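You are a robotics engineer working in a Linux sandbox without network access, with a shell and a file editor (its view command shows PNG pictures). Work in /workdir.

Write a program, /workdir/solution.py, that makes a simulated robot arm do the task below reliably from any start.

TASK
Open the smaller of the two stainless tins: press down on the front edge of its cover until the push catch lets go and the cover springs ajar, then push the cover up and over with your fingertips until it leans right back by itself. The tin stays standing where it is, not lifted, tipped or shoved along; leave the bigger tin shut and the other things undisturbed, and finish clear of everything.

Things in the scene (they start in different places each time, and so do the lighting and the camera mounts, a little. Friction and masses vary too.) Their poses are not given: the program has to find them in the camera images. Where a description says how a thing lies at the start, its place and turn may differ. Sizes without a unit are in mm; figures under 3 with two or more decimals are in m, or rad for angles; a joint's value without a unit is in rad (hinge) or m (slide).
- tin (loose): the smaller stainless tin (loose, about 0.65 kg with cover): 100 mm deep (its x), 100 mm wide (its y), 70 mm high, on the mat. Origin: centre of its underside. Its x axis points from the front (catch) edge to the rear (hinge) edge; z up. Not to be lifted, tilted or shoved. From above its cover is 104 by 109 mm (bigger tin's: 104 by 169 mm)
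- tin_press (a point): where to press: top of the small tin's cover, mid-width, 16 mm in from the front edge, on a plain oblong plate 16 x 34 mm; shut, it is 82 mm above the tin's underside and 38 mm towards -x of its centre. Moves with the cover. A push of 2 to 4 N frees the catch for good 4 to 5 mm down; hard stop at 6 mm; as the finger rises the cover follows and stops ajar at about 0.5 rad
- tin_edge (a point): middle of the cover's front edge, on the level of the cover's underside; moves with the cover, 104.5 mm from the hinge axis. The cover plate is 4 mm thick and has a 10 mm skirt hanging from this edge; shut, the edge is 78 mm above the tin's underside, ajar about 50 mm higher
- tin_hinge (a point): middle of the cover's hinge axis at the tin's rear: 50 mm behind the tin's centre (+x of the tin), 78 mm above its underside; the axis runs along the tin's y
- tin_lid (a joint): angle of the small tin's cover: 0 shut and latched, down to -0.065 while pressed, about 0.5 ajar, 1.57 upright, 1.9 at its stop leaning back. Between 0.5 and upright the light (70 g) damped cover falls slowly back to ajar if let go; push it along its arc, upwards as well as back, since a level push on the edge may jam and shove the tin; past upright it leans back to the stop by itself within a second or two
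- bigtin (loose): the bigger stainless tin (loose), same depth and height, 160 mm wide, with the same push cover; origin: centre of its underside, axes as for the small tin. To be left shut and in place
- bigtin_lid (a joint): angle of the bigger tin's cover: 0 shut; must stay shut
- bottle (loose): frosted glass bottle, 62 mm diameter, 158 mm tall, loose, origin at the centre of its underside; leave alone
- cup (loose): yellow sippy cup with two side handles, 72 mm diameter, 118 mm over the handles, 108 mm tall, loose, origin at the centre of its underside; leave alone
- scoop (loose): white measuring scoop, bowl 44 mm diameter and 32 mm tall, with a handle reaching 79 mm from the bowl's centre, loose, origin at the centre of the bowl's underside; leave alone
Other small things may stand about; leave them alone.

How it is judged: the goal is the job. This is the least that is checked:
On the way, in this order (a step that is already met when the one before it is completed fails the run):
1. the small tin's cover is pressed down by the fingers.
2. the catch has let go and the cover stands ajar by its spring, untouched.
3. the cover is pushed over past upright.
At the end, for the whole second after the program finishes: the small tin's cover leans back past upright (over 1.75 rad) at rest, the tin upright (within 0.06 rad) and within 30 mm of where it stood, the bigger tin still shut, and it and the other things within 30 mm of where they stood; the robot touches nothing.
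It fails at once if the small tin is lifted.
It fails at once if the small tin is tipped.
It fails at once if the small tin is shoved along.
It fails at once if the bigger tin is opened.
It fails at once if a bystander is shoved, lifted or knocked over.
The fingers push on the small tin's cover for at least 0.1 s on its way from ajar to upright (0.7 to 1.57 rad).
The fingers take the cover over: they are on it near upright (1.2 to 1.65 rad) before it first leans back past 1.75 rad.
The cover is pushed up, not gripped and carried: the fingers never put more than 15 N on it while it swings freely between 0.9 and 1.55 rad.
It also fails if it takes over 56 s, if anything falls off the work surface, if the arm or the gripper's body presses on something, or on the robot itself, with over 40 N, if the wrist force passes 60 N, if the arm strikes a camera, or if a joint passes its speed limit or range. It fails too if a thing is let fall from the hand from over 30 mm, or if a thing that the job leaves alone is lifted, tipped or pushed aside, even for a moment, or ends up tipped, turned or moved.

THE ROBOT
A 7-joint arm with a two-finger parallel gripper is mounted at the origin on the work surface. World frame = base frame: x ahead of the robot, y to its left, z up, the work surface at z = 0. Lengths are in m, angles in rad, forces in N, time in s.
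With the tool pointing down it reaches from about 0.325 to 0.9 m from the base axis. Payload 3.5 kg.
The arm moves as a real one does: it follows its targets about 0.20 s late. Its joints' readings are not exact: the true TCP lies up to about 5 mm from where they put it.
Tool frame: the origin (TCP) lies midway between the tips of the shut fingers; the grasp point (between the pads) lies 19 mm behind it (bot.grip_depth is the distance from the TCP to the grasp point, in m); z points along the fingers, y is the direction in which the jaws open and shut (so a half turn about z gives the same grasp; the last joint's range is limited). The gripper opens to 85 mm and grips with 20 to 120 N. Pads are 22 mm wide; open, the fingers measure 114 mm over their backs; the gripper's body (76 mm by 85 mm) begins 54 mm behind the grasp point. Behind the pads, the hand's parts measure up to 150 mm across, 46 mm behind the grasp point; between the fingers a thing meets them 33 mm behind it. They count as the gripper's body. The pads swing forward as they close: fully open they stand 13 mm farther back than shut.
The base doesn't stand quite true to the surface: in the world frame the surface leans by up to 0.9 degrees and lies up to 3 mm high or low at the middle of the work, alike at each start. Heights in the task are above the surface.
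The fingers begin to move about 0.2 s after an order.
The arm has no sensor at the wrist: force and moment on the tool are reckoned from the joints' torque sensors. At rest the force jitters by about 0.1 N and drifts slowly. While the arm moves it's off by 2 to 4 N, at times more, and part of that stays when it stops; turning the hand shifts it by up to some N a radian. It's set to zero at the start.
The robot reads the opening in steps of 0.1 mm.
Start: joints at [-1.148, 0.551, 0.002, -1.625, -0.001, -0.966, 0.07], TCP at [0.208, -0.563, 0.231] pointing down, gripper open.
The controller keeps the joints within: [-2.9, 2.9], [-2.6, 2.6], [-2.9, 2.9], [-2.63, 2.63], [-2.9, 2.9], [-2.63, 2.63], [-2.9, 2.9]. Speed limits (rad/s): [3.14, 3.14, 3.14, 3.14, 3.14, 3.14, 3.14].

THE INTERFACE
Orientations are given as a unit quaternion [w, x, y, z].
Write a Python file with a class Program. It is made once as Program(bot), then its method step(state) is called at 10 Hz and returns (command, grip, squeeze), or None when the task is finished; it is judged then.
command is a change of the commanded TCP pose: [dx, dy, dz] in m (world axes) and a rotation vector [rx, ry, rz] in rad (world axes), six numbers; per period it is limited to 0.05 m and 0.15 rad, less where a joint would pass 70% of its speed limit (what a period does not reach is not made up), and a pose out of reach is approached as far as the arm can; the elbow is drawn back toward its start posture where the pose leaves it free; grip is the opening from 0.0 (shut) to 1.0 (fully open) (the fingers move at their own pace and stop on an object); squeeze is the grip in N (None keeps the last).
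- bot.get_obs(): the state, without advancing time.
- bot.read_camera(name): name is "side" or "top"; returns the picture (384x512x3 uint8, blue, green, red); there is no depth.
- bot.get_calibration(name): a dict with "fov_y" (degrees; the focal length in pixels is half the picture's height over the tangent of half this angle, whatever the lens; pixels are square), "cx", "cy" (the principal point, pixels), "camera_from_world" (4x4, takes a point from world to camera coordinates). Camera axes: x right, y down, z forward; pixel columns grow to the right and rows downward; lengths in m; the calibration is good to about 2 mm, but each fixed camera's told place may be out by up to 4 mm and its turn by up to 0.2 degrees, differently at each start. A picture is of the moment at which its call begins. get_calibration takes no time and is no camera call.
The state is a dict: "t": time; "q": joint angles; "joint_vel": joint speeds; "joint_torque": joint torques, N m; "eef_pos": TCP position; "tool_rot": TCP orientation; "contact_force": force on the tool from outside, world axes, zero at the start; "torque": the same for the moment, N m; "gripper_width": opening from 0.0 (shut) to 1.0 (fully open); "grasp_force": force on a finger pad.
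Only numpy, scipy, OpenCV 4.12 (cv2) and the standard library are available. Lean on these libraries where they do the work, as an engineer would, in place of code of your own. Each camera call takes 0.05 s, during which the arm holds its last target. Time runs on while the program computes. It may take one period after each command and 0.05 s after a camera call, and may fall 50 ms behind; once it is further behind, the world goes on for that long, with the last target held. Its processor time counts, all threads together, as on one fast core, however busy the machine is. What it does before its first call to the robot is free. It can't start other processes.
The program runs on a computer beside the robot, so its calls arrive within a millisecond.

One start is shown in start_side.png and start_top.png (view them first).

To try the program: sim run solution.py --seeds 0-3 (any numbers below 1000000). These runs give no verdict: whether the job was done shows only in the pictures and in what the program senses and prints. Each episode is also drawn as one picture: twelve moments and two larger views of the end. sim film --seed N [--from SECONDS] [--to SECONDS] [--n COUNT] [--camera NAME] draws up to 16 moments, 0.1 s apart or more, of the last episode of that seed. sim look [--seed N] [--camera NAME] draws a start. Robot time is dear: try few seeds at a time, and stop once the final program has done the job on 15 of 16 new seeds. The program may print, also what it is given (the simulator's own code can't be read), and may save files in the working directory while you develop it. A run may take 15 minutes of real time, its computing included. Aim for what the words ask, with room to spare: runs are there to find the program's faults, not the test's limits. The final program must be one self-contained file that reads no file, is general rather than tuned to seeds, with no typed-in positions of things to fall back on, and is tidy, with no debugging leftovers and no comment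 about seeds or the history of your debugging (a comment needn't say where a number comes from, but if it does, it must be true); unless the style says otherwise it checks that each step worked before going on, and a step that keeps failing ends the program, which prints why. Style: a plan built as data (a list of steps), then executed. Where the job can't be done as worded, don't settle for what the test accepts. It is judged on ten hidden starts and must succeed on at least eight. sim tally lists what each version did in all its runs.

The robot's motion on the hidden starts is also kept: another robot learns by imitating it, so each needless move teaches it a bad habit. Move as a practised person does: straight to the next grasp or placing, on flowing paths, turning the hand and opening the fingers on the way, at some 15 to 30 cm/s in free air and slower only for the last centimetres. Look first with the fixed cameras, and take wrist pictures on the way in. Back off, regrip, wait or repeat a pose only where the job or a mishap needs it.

View /workdir/start_side.png

View /workdir/start_top.png

```bash
cd /workdir; ls -la; sim --help; sim run --help; sim look --help; sim film --help; python3 -c "import numpy, scipy, cv2; print(numpy.__version__, scipy.__version__, cv2.__version__)"; nproc
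```

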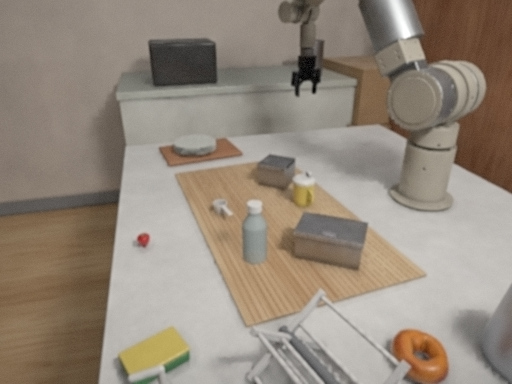

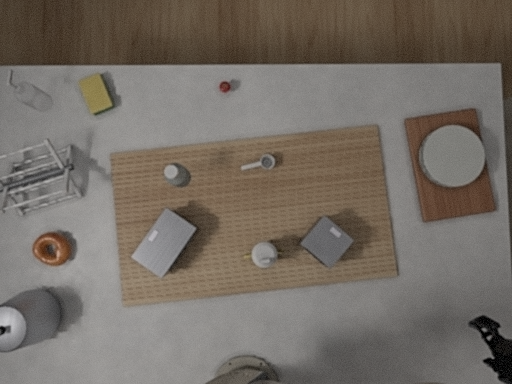

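```text
total 532
drwxr-xr-x  3 agent agent   4096 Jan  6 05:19 .
drwxr-xr-x 23 root  root    4096 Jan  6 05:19 ..
drwxr-xr-x  2 agent agent   4096 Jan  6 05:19 pics
-rw-r--r--  1 agent agent 249489 Jan  1  1970 start_side.png
-rw-r--r--  1 agent agent 279313 Jan  1  1970 start_top.png
usage: sim [-h] {run,look,film,tally} ...

positional arguments:
  {run,look,film,tally}

options:
  -h, --help            show this help message and exit
usage: sim run [-h] [--seeds SEEDS] [--film] program

positional arguments:
  program

options:
  -h, --help     show this help message and exit
  --seeds SEEDS
  --film
usage: sim look [-h] [--seed SEED] [--camera CAMERA]

options:
  -h, --help       show this help message and exit
  --seed SEED
  --camera CAMERA
usage: sim film [-h] [--seed SEED] [--from START] [--to STOP] [--n N]
                [--camera CAMERA]

options:
  -h, --help       show this help message and exit
  --seed SEED
  --from START
  --to STOP
  --n N
  --camera CAMERA
2.3.5 1.16.1 4.12.0
4
```

```bash
cd /workdir; time sim look --seed 1; sim look --seed 2 --camera top; ls -la . pics; sim tally
```

```text
picture: /workdir/pics/look_1.png
picture: /workdir/pics/look_2.png
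.:
total 532
drwxr-xr-x  3 agent agent   4096 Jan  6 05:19 .
drwxr-xr-x 23 root  root    4096 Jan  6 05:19 ..
drwxr-xr-x  2 agent agent   4096 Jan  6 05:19 pics
-rw-r--r--  1 agent agent 249489 Jan  1  1970 start_side.png
-rw-r--r--  1 agent agent 279313 Jan  1  1970 start_top.png

pics:
total 536
drwxr-xr-x 2 agent agent   4096 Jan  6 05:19 .
drwxr-xr-x 3 agent agent   4096 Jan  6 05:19 ..
-rw-r--r-- 1 agent agent 254072 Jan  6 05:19 look_1.png
-rw-r--r-- 1 agent agent 280777 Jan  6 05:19 look_2.png
no runs yet

real	0m1.633s
user	0m0.026s
sys	0m0.000s
```

```bash
cd /workdir; mkdir -p data dev; cat > dev/grab.py <<'E'
import numpy as np, cv2, pickle, time, os
class Program:
    def __init__(s, bot):
        d={'obs':bot.get_obs()}
        for n in ('top','side'):
            d[n]=[bot.read_camera(n) for _ in range(4)]
            d['c'+n]=bot.get_calibration(n)
        k=len([f for f in os.listdir('/workdir/data') if f.endswith('.pkl')])
        pickle.dump(d,open('/workdir/data/g%03d.pkl'%k,'wb'))
        if k==0: print(d['obs'],d['ctop'],d['cside'],bot.grip_depth, dir(bot))
    def step(s,st): return None
E
time sim run dev/grab.py --seeds 0-3; ls data pics; sim tally
```

```text
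seed 0: ran (1.7 s)
  peaks (forces smoothed over 0.04 s; joint_speed as a share of its limit): {'wrist_N': 0.31, 'joint_speed': 0.0}
seed 1: ran (1.7 s)
  peaks (forces smoothed over 0.04 s; joint_speed as a share of its limit): {'wrist_N': 0.31, 'joint_speed': 0.0}
seed 2: ran (1.7 s)
  peaks (forces smoothed over 0.04 s; joint_speed as a share of its limit): {'wrist_N': 0.31, 'joint_speed': 0.0}
  printed:
    {'t': 0.0, 'q': array([-1.14825814e+00,  5.60260762e-01,  3.23884487e-03, -1.62990922e+00,
            2.45952436e-05, -9.65486131e-01,  7.03014508e-02]), 'joint_vel': array([ 0.00056819, -0.00108488,  0.00053505, -0.00204677,  0.00043825,
            0.00096393,  0.00079862]), 'joint_torque': array([ 1.78219449e-01, -6.67930302e+01, -5.76721229e+00,  1.68087118e+01,
           -1.18820348e+00, -1.54345296e-01, -5.31941583e-03]), 'eef_pos': array([ 0.20785861, -0.55866046,  0.22413317]), 'tool_rot': array([-0.00434896,  0.82092275, -0.57099532, -0.00559217]), 'contact_force': array([0., 0., 0.]), 'torque': array([ 0.00060305,  0.00314618, -0.00171353]), 'grasp_force': 0.0, 'gripper_width': 0.9995550351288056} {'fov_y': 50.69940569027529, 'cx': 250.78281092917373, 'cy': 188.93617665578697, 'camera_from_world': array([[ 0.01485591, -0.99933847,  0.03319532, -0.03810678],
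           [-0.99679451, -0.01741192, -0.07808664,  0.58393888],
           [ 0.07861298, -0.03192886, -0.99639377,  1.20215062],
           [ 0.        ,  0.        ,  0.        ,  1.        ]])} {'fov_y': 52.7297378974394, 'cx': 253.29370313165975, 'cy': 187.96111210886926, 'camera_from_world': array([[-0.97199617,  0.2349922 ,  0.00145249,  0.58416152],
           [ 0.10134575,  0.42475609, -0.89961731,  0.02476093],
           [-0.21202   , -0.87427738, -0.43667675,  1.30930855],
           [ 0.        ,  0.        ,  0.        ,  1.        ]])} 0.0187 ['PlanningError', '__class__', '__delattr__', '__dict__', '__dir__', '__doc__', '__eq__', '__format__', '__ge__', '__getattribute__', '__getstate__', '__gt__', '__hash__', '__init__', '__init_subclass__', '__le__', '__lt__', '__module__', '__ne__', '__new__', '__reduce__', '__reduce_ex__', '__repr__', '__setattr__', '__sizeof__', '__str__', '__subclasshook__', '__weakref__', 'get_calibration', 'get_obs', 'grip_depth', 'read_camera']
seed 3: ran (1.7 s)
  peaks (forces smoothed over 0.04 s; joint_speed as a share of its limit): {'wrist_N': 0.31, 'joint_speed': 0.0}
4 run
data:
g000.pkl
g001.pkl
g002.pkl
g003.pkl

pics:
look_1.png
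look_2.png
version 1, dev/grab.py: 4 runs, on seeds 0-3; peak wrist force 0 N, highest fall 0 mm, largest shift of a thing to be left alone 0 mm
The program as it stands hasn't run.

real	0m4.650s
user	0m0.024s
sys	0m0.004s
```

```bash
cd /workdir; for s in $(seq 0 11); do sim look --seed $s --camera top >/dev/null; cp pics/look_$s.png data/top_$s.png; sim look --seed $s --camera side >/dev/null; cp pics/look_$s.png data/side_$s.png; done
python3 -c "
import cv2,numpy as np
for n in ('top','side'):
    I=[cv2.imread(f'data/{n}_{s}.png') for s in range(12)]
    print(I[0].shape)
    cv2.imwrite(f'dev/{n}.png',np.vstack([np.hstack(I[i:i+3]) for i in range(0,12,3)]))
"
```

View /workdir/dev/top.png

View /workdir/dev/side.png

```text
cp: cannot stat 'pics/look_0.png': No such file or directory
cp: cannot stat 'pics/look_0.png': No such file or directory
[ WARN:0@0.007] global loadsave.cpp:275 findDecoder imread_('data/top_0.png'): can't open/read file: check file path/integrity
Traceback (most recent call last):
  File "<string>", line 5, in <module>
    print(I[0].shape)
          ^^^^^^^^^^
AttributeError: 'NoneType' object has no attribute 'shape'
```

```text
The path /workdir/dev/top.png does not exist. Please provide a valid path.
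```

```text
The path /workdir/dev/side.png does not exist. Please provide a valid path.
```

```bash
cd /workdir; ls pics; sim look --seed 12 --camera top; ls data; sim look --seed 13 --camera top
```

```text
look_1.png
look_10.png
look_11.png
look_12.png
look_13.png
look_14.png
look_15.png
look_16.png
look_17.png
look_18.png
look_19.png
look_2.png
look_20.png
look_21.png
look_22.png
look_23.png
look_24.png
look_25.png
look_26.png
look_3.png
look_4.png
look_5.png
look_6.png
look_7.png
look_8.png
look_9.png
picture: /workdir/pics/look_27.png
g000.pkl
g001.pkl
g002.pkl
g003.pkl
side_1.png
side_10.png
side_11.png
side_2.png
side_3.png
side_4.png
side_5.png
side_6.png
side_7.png
side_8.png
side_9.png
top_1.png
top_10.png
top_11.png
top_2.png
top_3.png
top_4.png
top_5.png
top_6.png
top_7.png
top_8.png
top_9.png
picture: /workdir/pics/look_28.png
```

```bash
cd /workdir; rm data/*.png; for s in $(seq 0 11); do cp pics/look_$((3+2*s)).png data/top_$s.png; cp pics/look_$((4+2*s)).png data/side_$s.png; done
python3 -c "
import cv2,numpy as np
for n in ('top','side'):
    I=[cv2.imread(f'data/{n}_{s}.png') for s in range(12)]
    print(I[0].shape)
    cv2.imwrite(f'dev/{n}.png',np.vstack([np.hstack(I[i:i+3]) for i in range(0,12,3)]))
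"
```

View /workdir/dev/top.png

View /workdir/dev/side.png

```text
(384, 512, 3)
(384, 512, 3)
```

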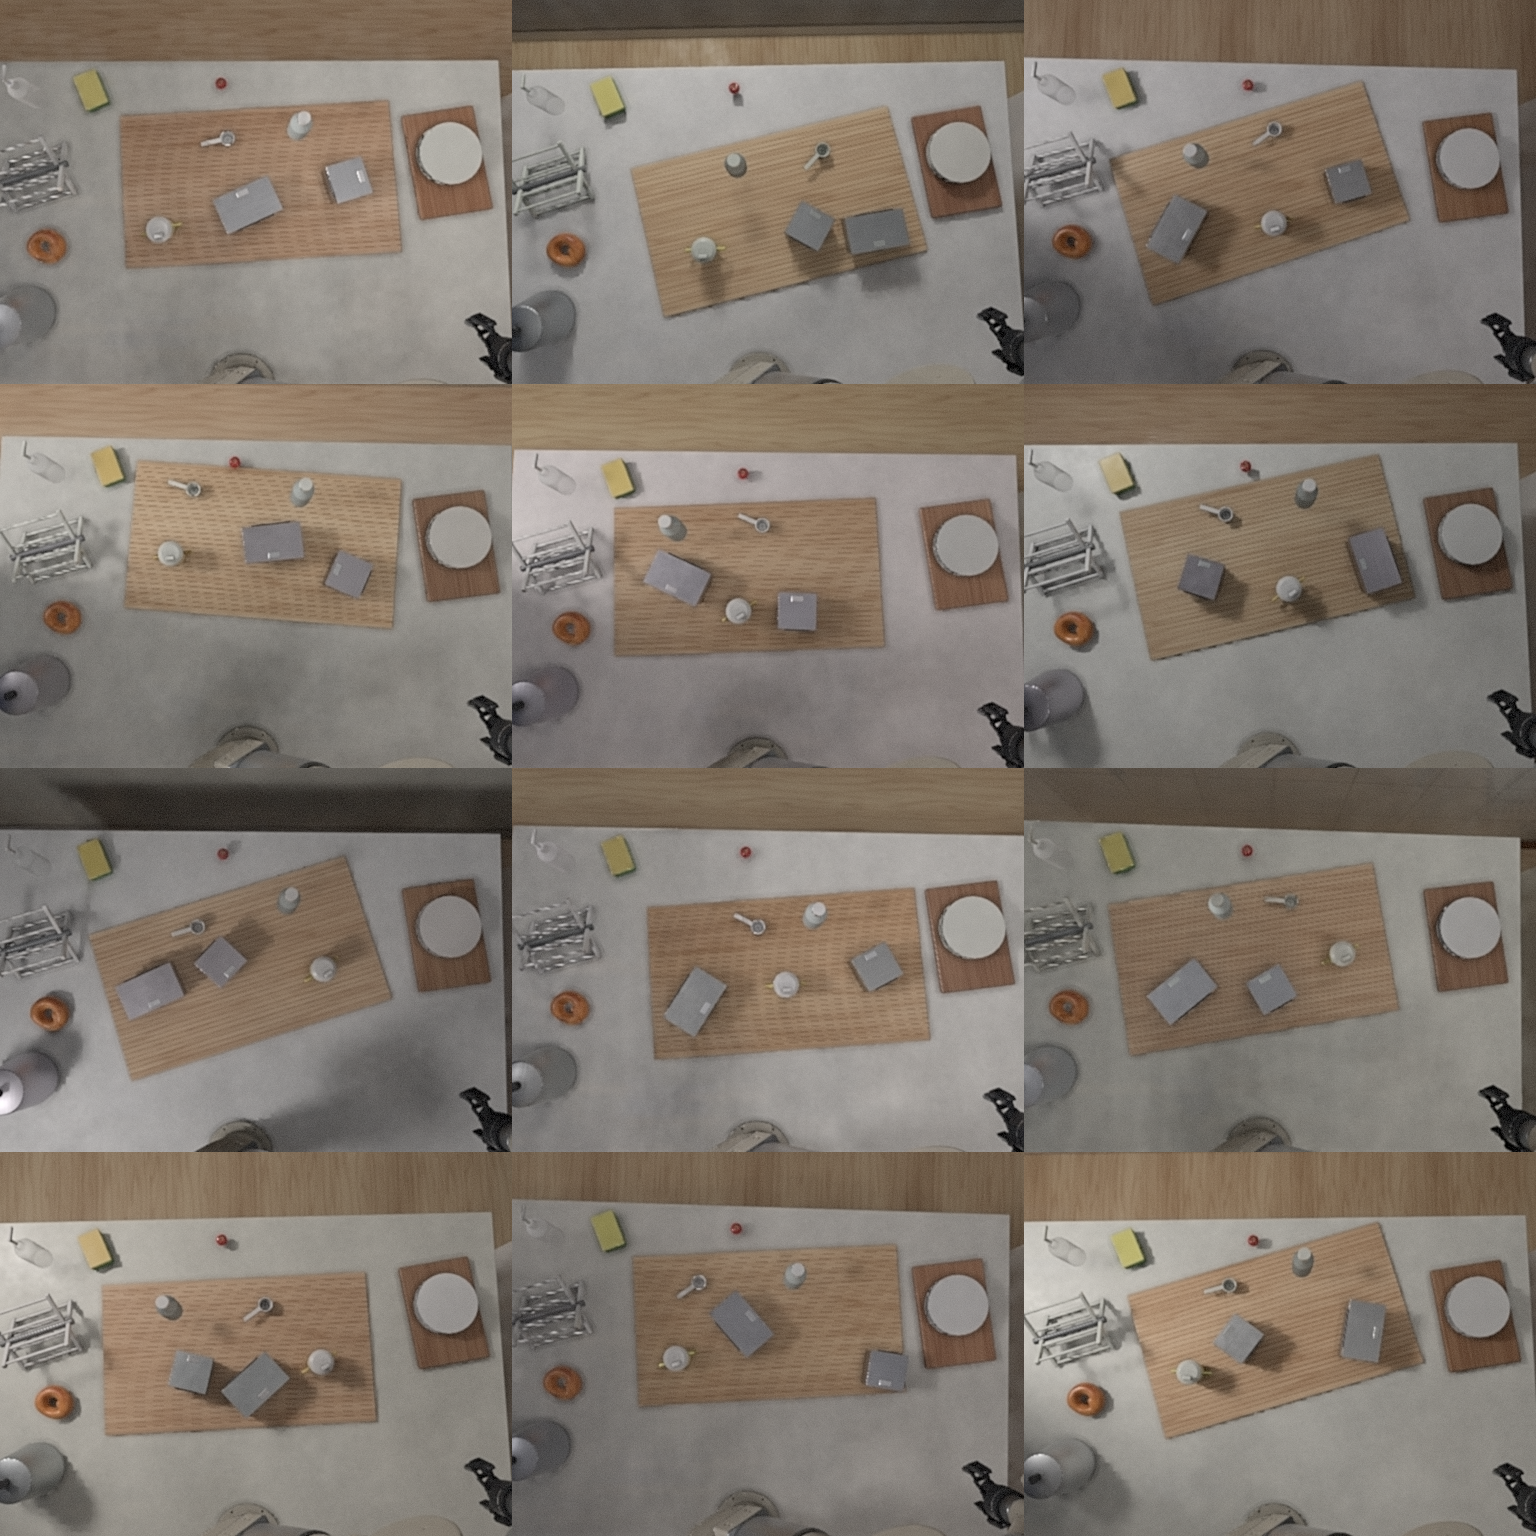

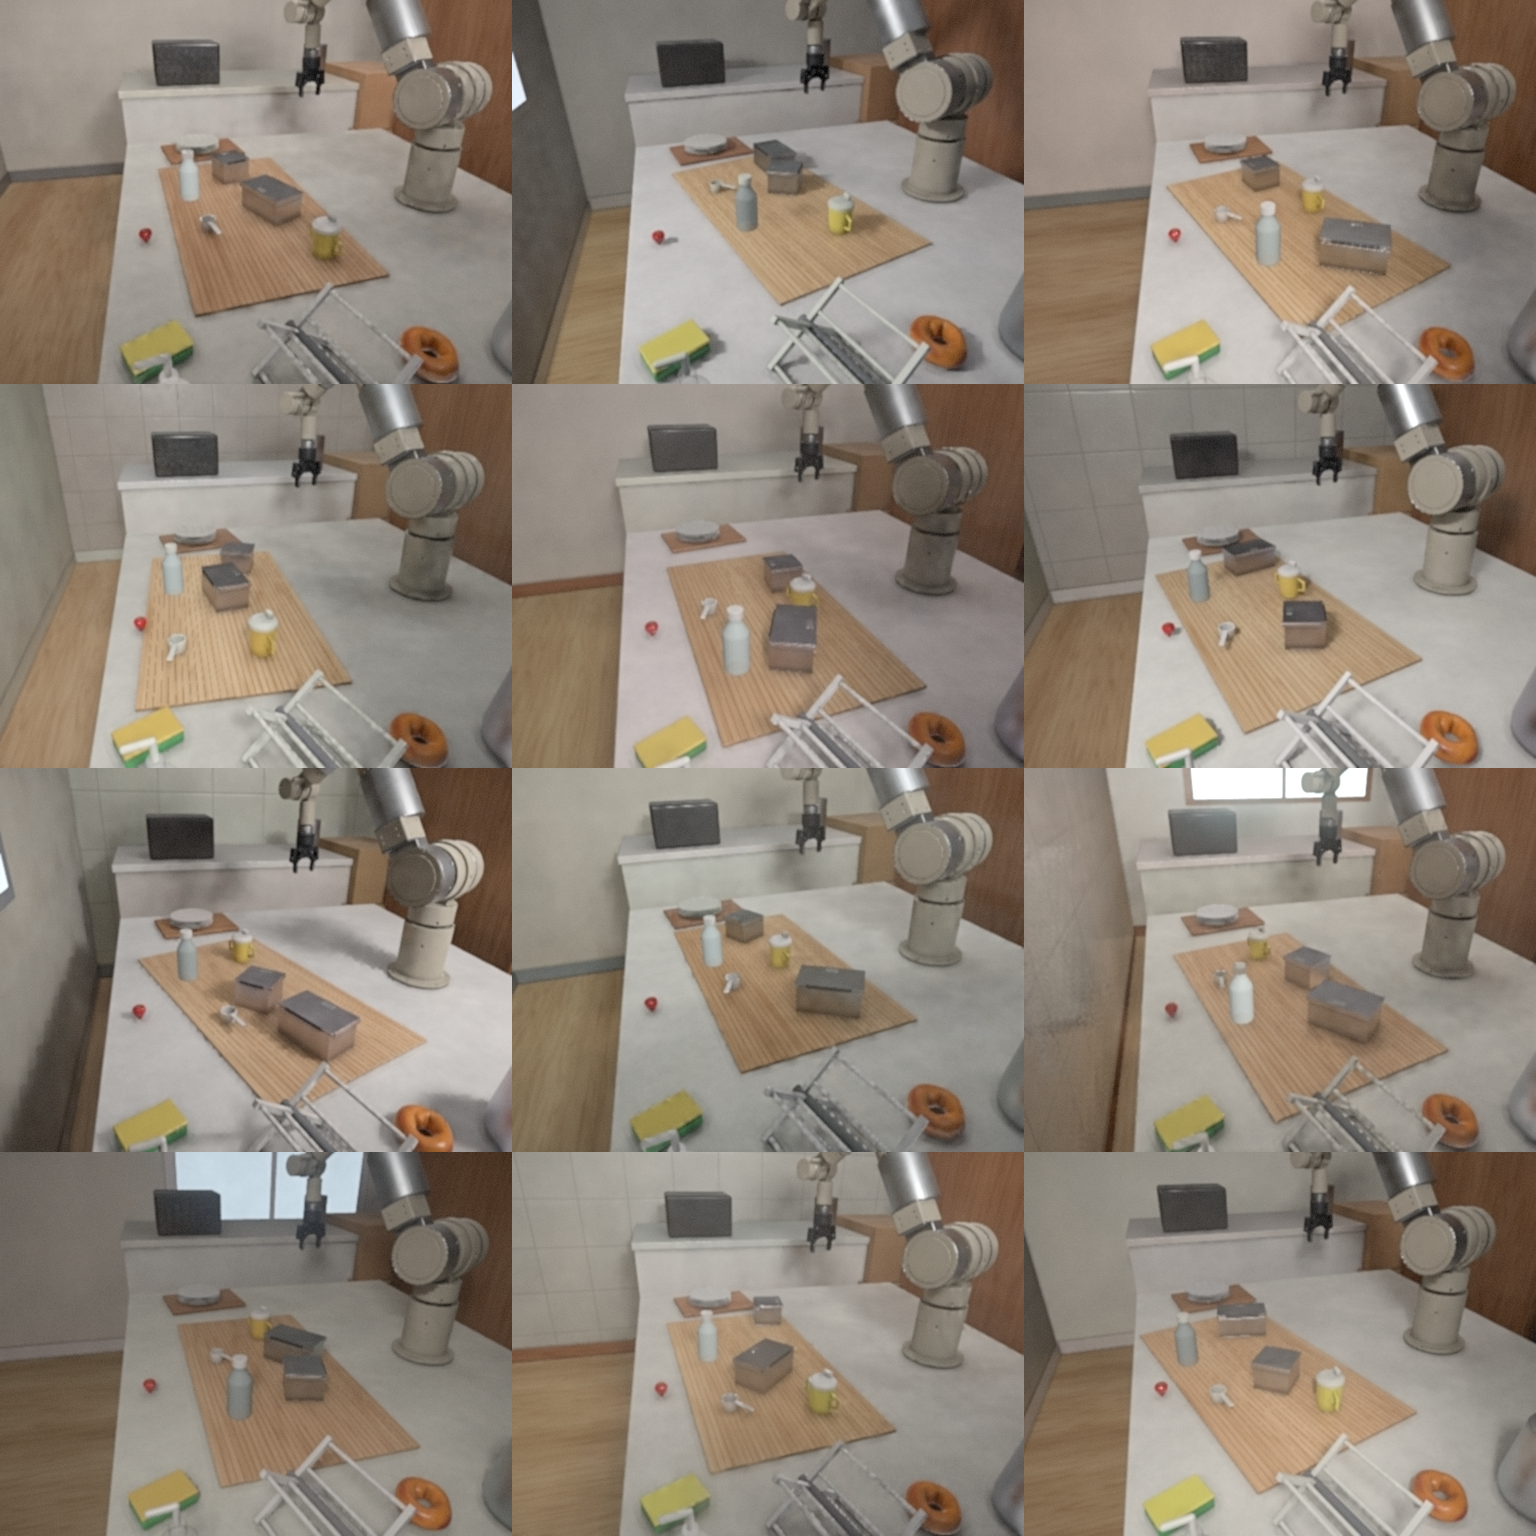

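```bash
cd /workdir; cat > dev/z.py <<'E'
import cv2,numpy as np,pickle,glob
out=[]
for f in sorted(glob.glob('data/g*.pkl')):
    d=pickle.load(open(f,'rb')); print(d['ctop']['fov_y'],d['ctop']['cx'],d['ctop']['cy'], np.linalg.inv(d['ctop']['camera_from_world'])[:3,3], np.linalg.inv(d['cside']['camera_from_world'])[:3,3], np.std(d['top'][0].astype(float)-d['top'][1])/1.41)
    im=np.mean(d['top'],0).astype(np.uint8)
    out.append(cv2.resize(im[90:300,100:440],None,fx=2.6,fy=2.6,interpolation=cv2.INTER_CUBIC))
cv2.imwrite('dev/z.png',np.vstack([np.hstack(out[:2]),np.hstack(out[2:4])]))
P=[(347,181),(298,226),(323,182),(349,190),(285,227),(177,193),(221,194),(364,198),(247,222),(191,220),(374,218),(215,187)]
out=[]
for s,(x,y) in enumerate(P):
    im=cv2.imread(f'data/top_{s}.png'); out.append(cv2.resize(im[y-40:y+40,x-40:x+40],None,fx=5,fy=5,interpolation=cv2.INTER_CUBIC))
cv2.imwrite('dev/z2.png',np.vstack([np.hstack(out[i:i+4]) for i in (0,4,8)]))
E
python3 dev/z.py
```

View /workdir/dev/z.png

View /workdir/dev/z2.png

```text
50.69940569027529 250.78281092917373 188.93617665578697 [0.48812855 0.01046922 1.24467818] [0.84289294 0.99690809 0.59317148] 3.095597764549322
50.69940569027529 250.78281092917373 188.93617665578697 [ 0.47845861 -0.00746332  1.2417067 ] [0.84721646 0.99406195 0.57179641] 2.8262115159237395
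50.69940569027529 250.78281092917373 188.93617665578697 [ 0.4935372  -0.0174362   1.21915805] [0.8477344  0.97942805 0.55771967] 2.691913144404489
50.69940569027529 250.78281092917373 188.93617665578697 [ 0.50138812 -0.00644389  1.24615377] [0.82732619 1.00136279 0.55727944] 2.696098312533542
```

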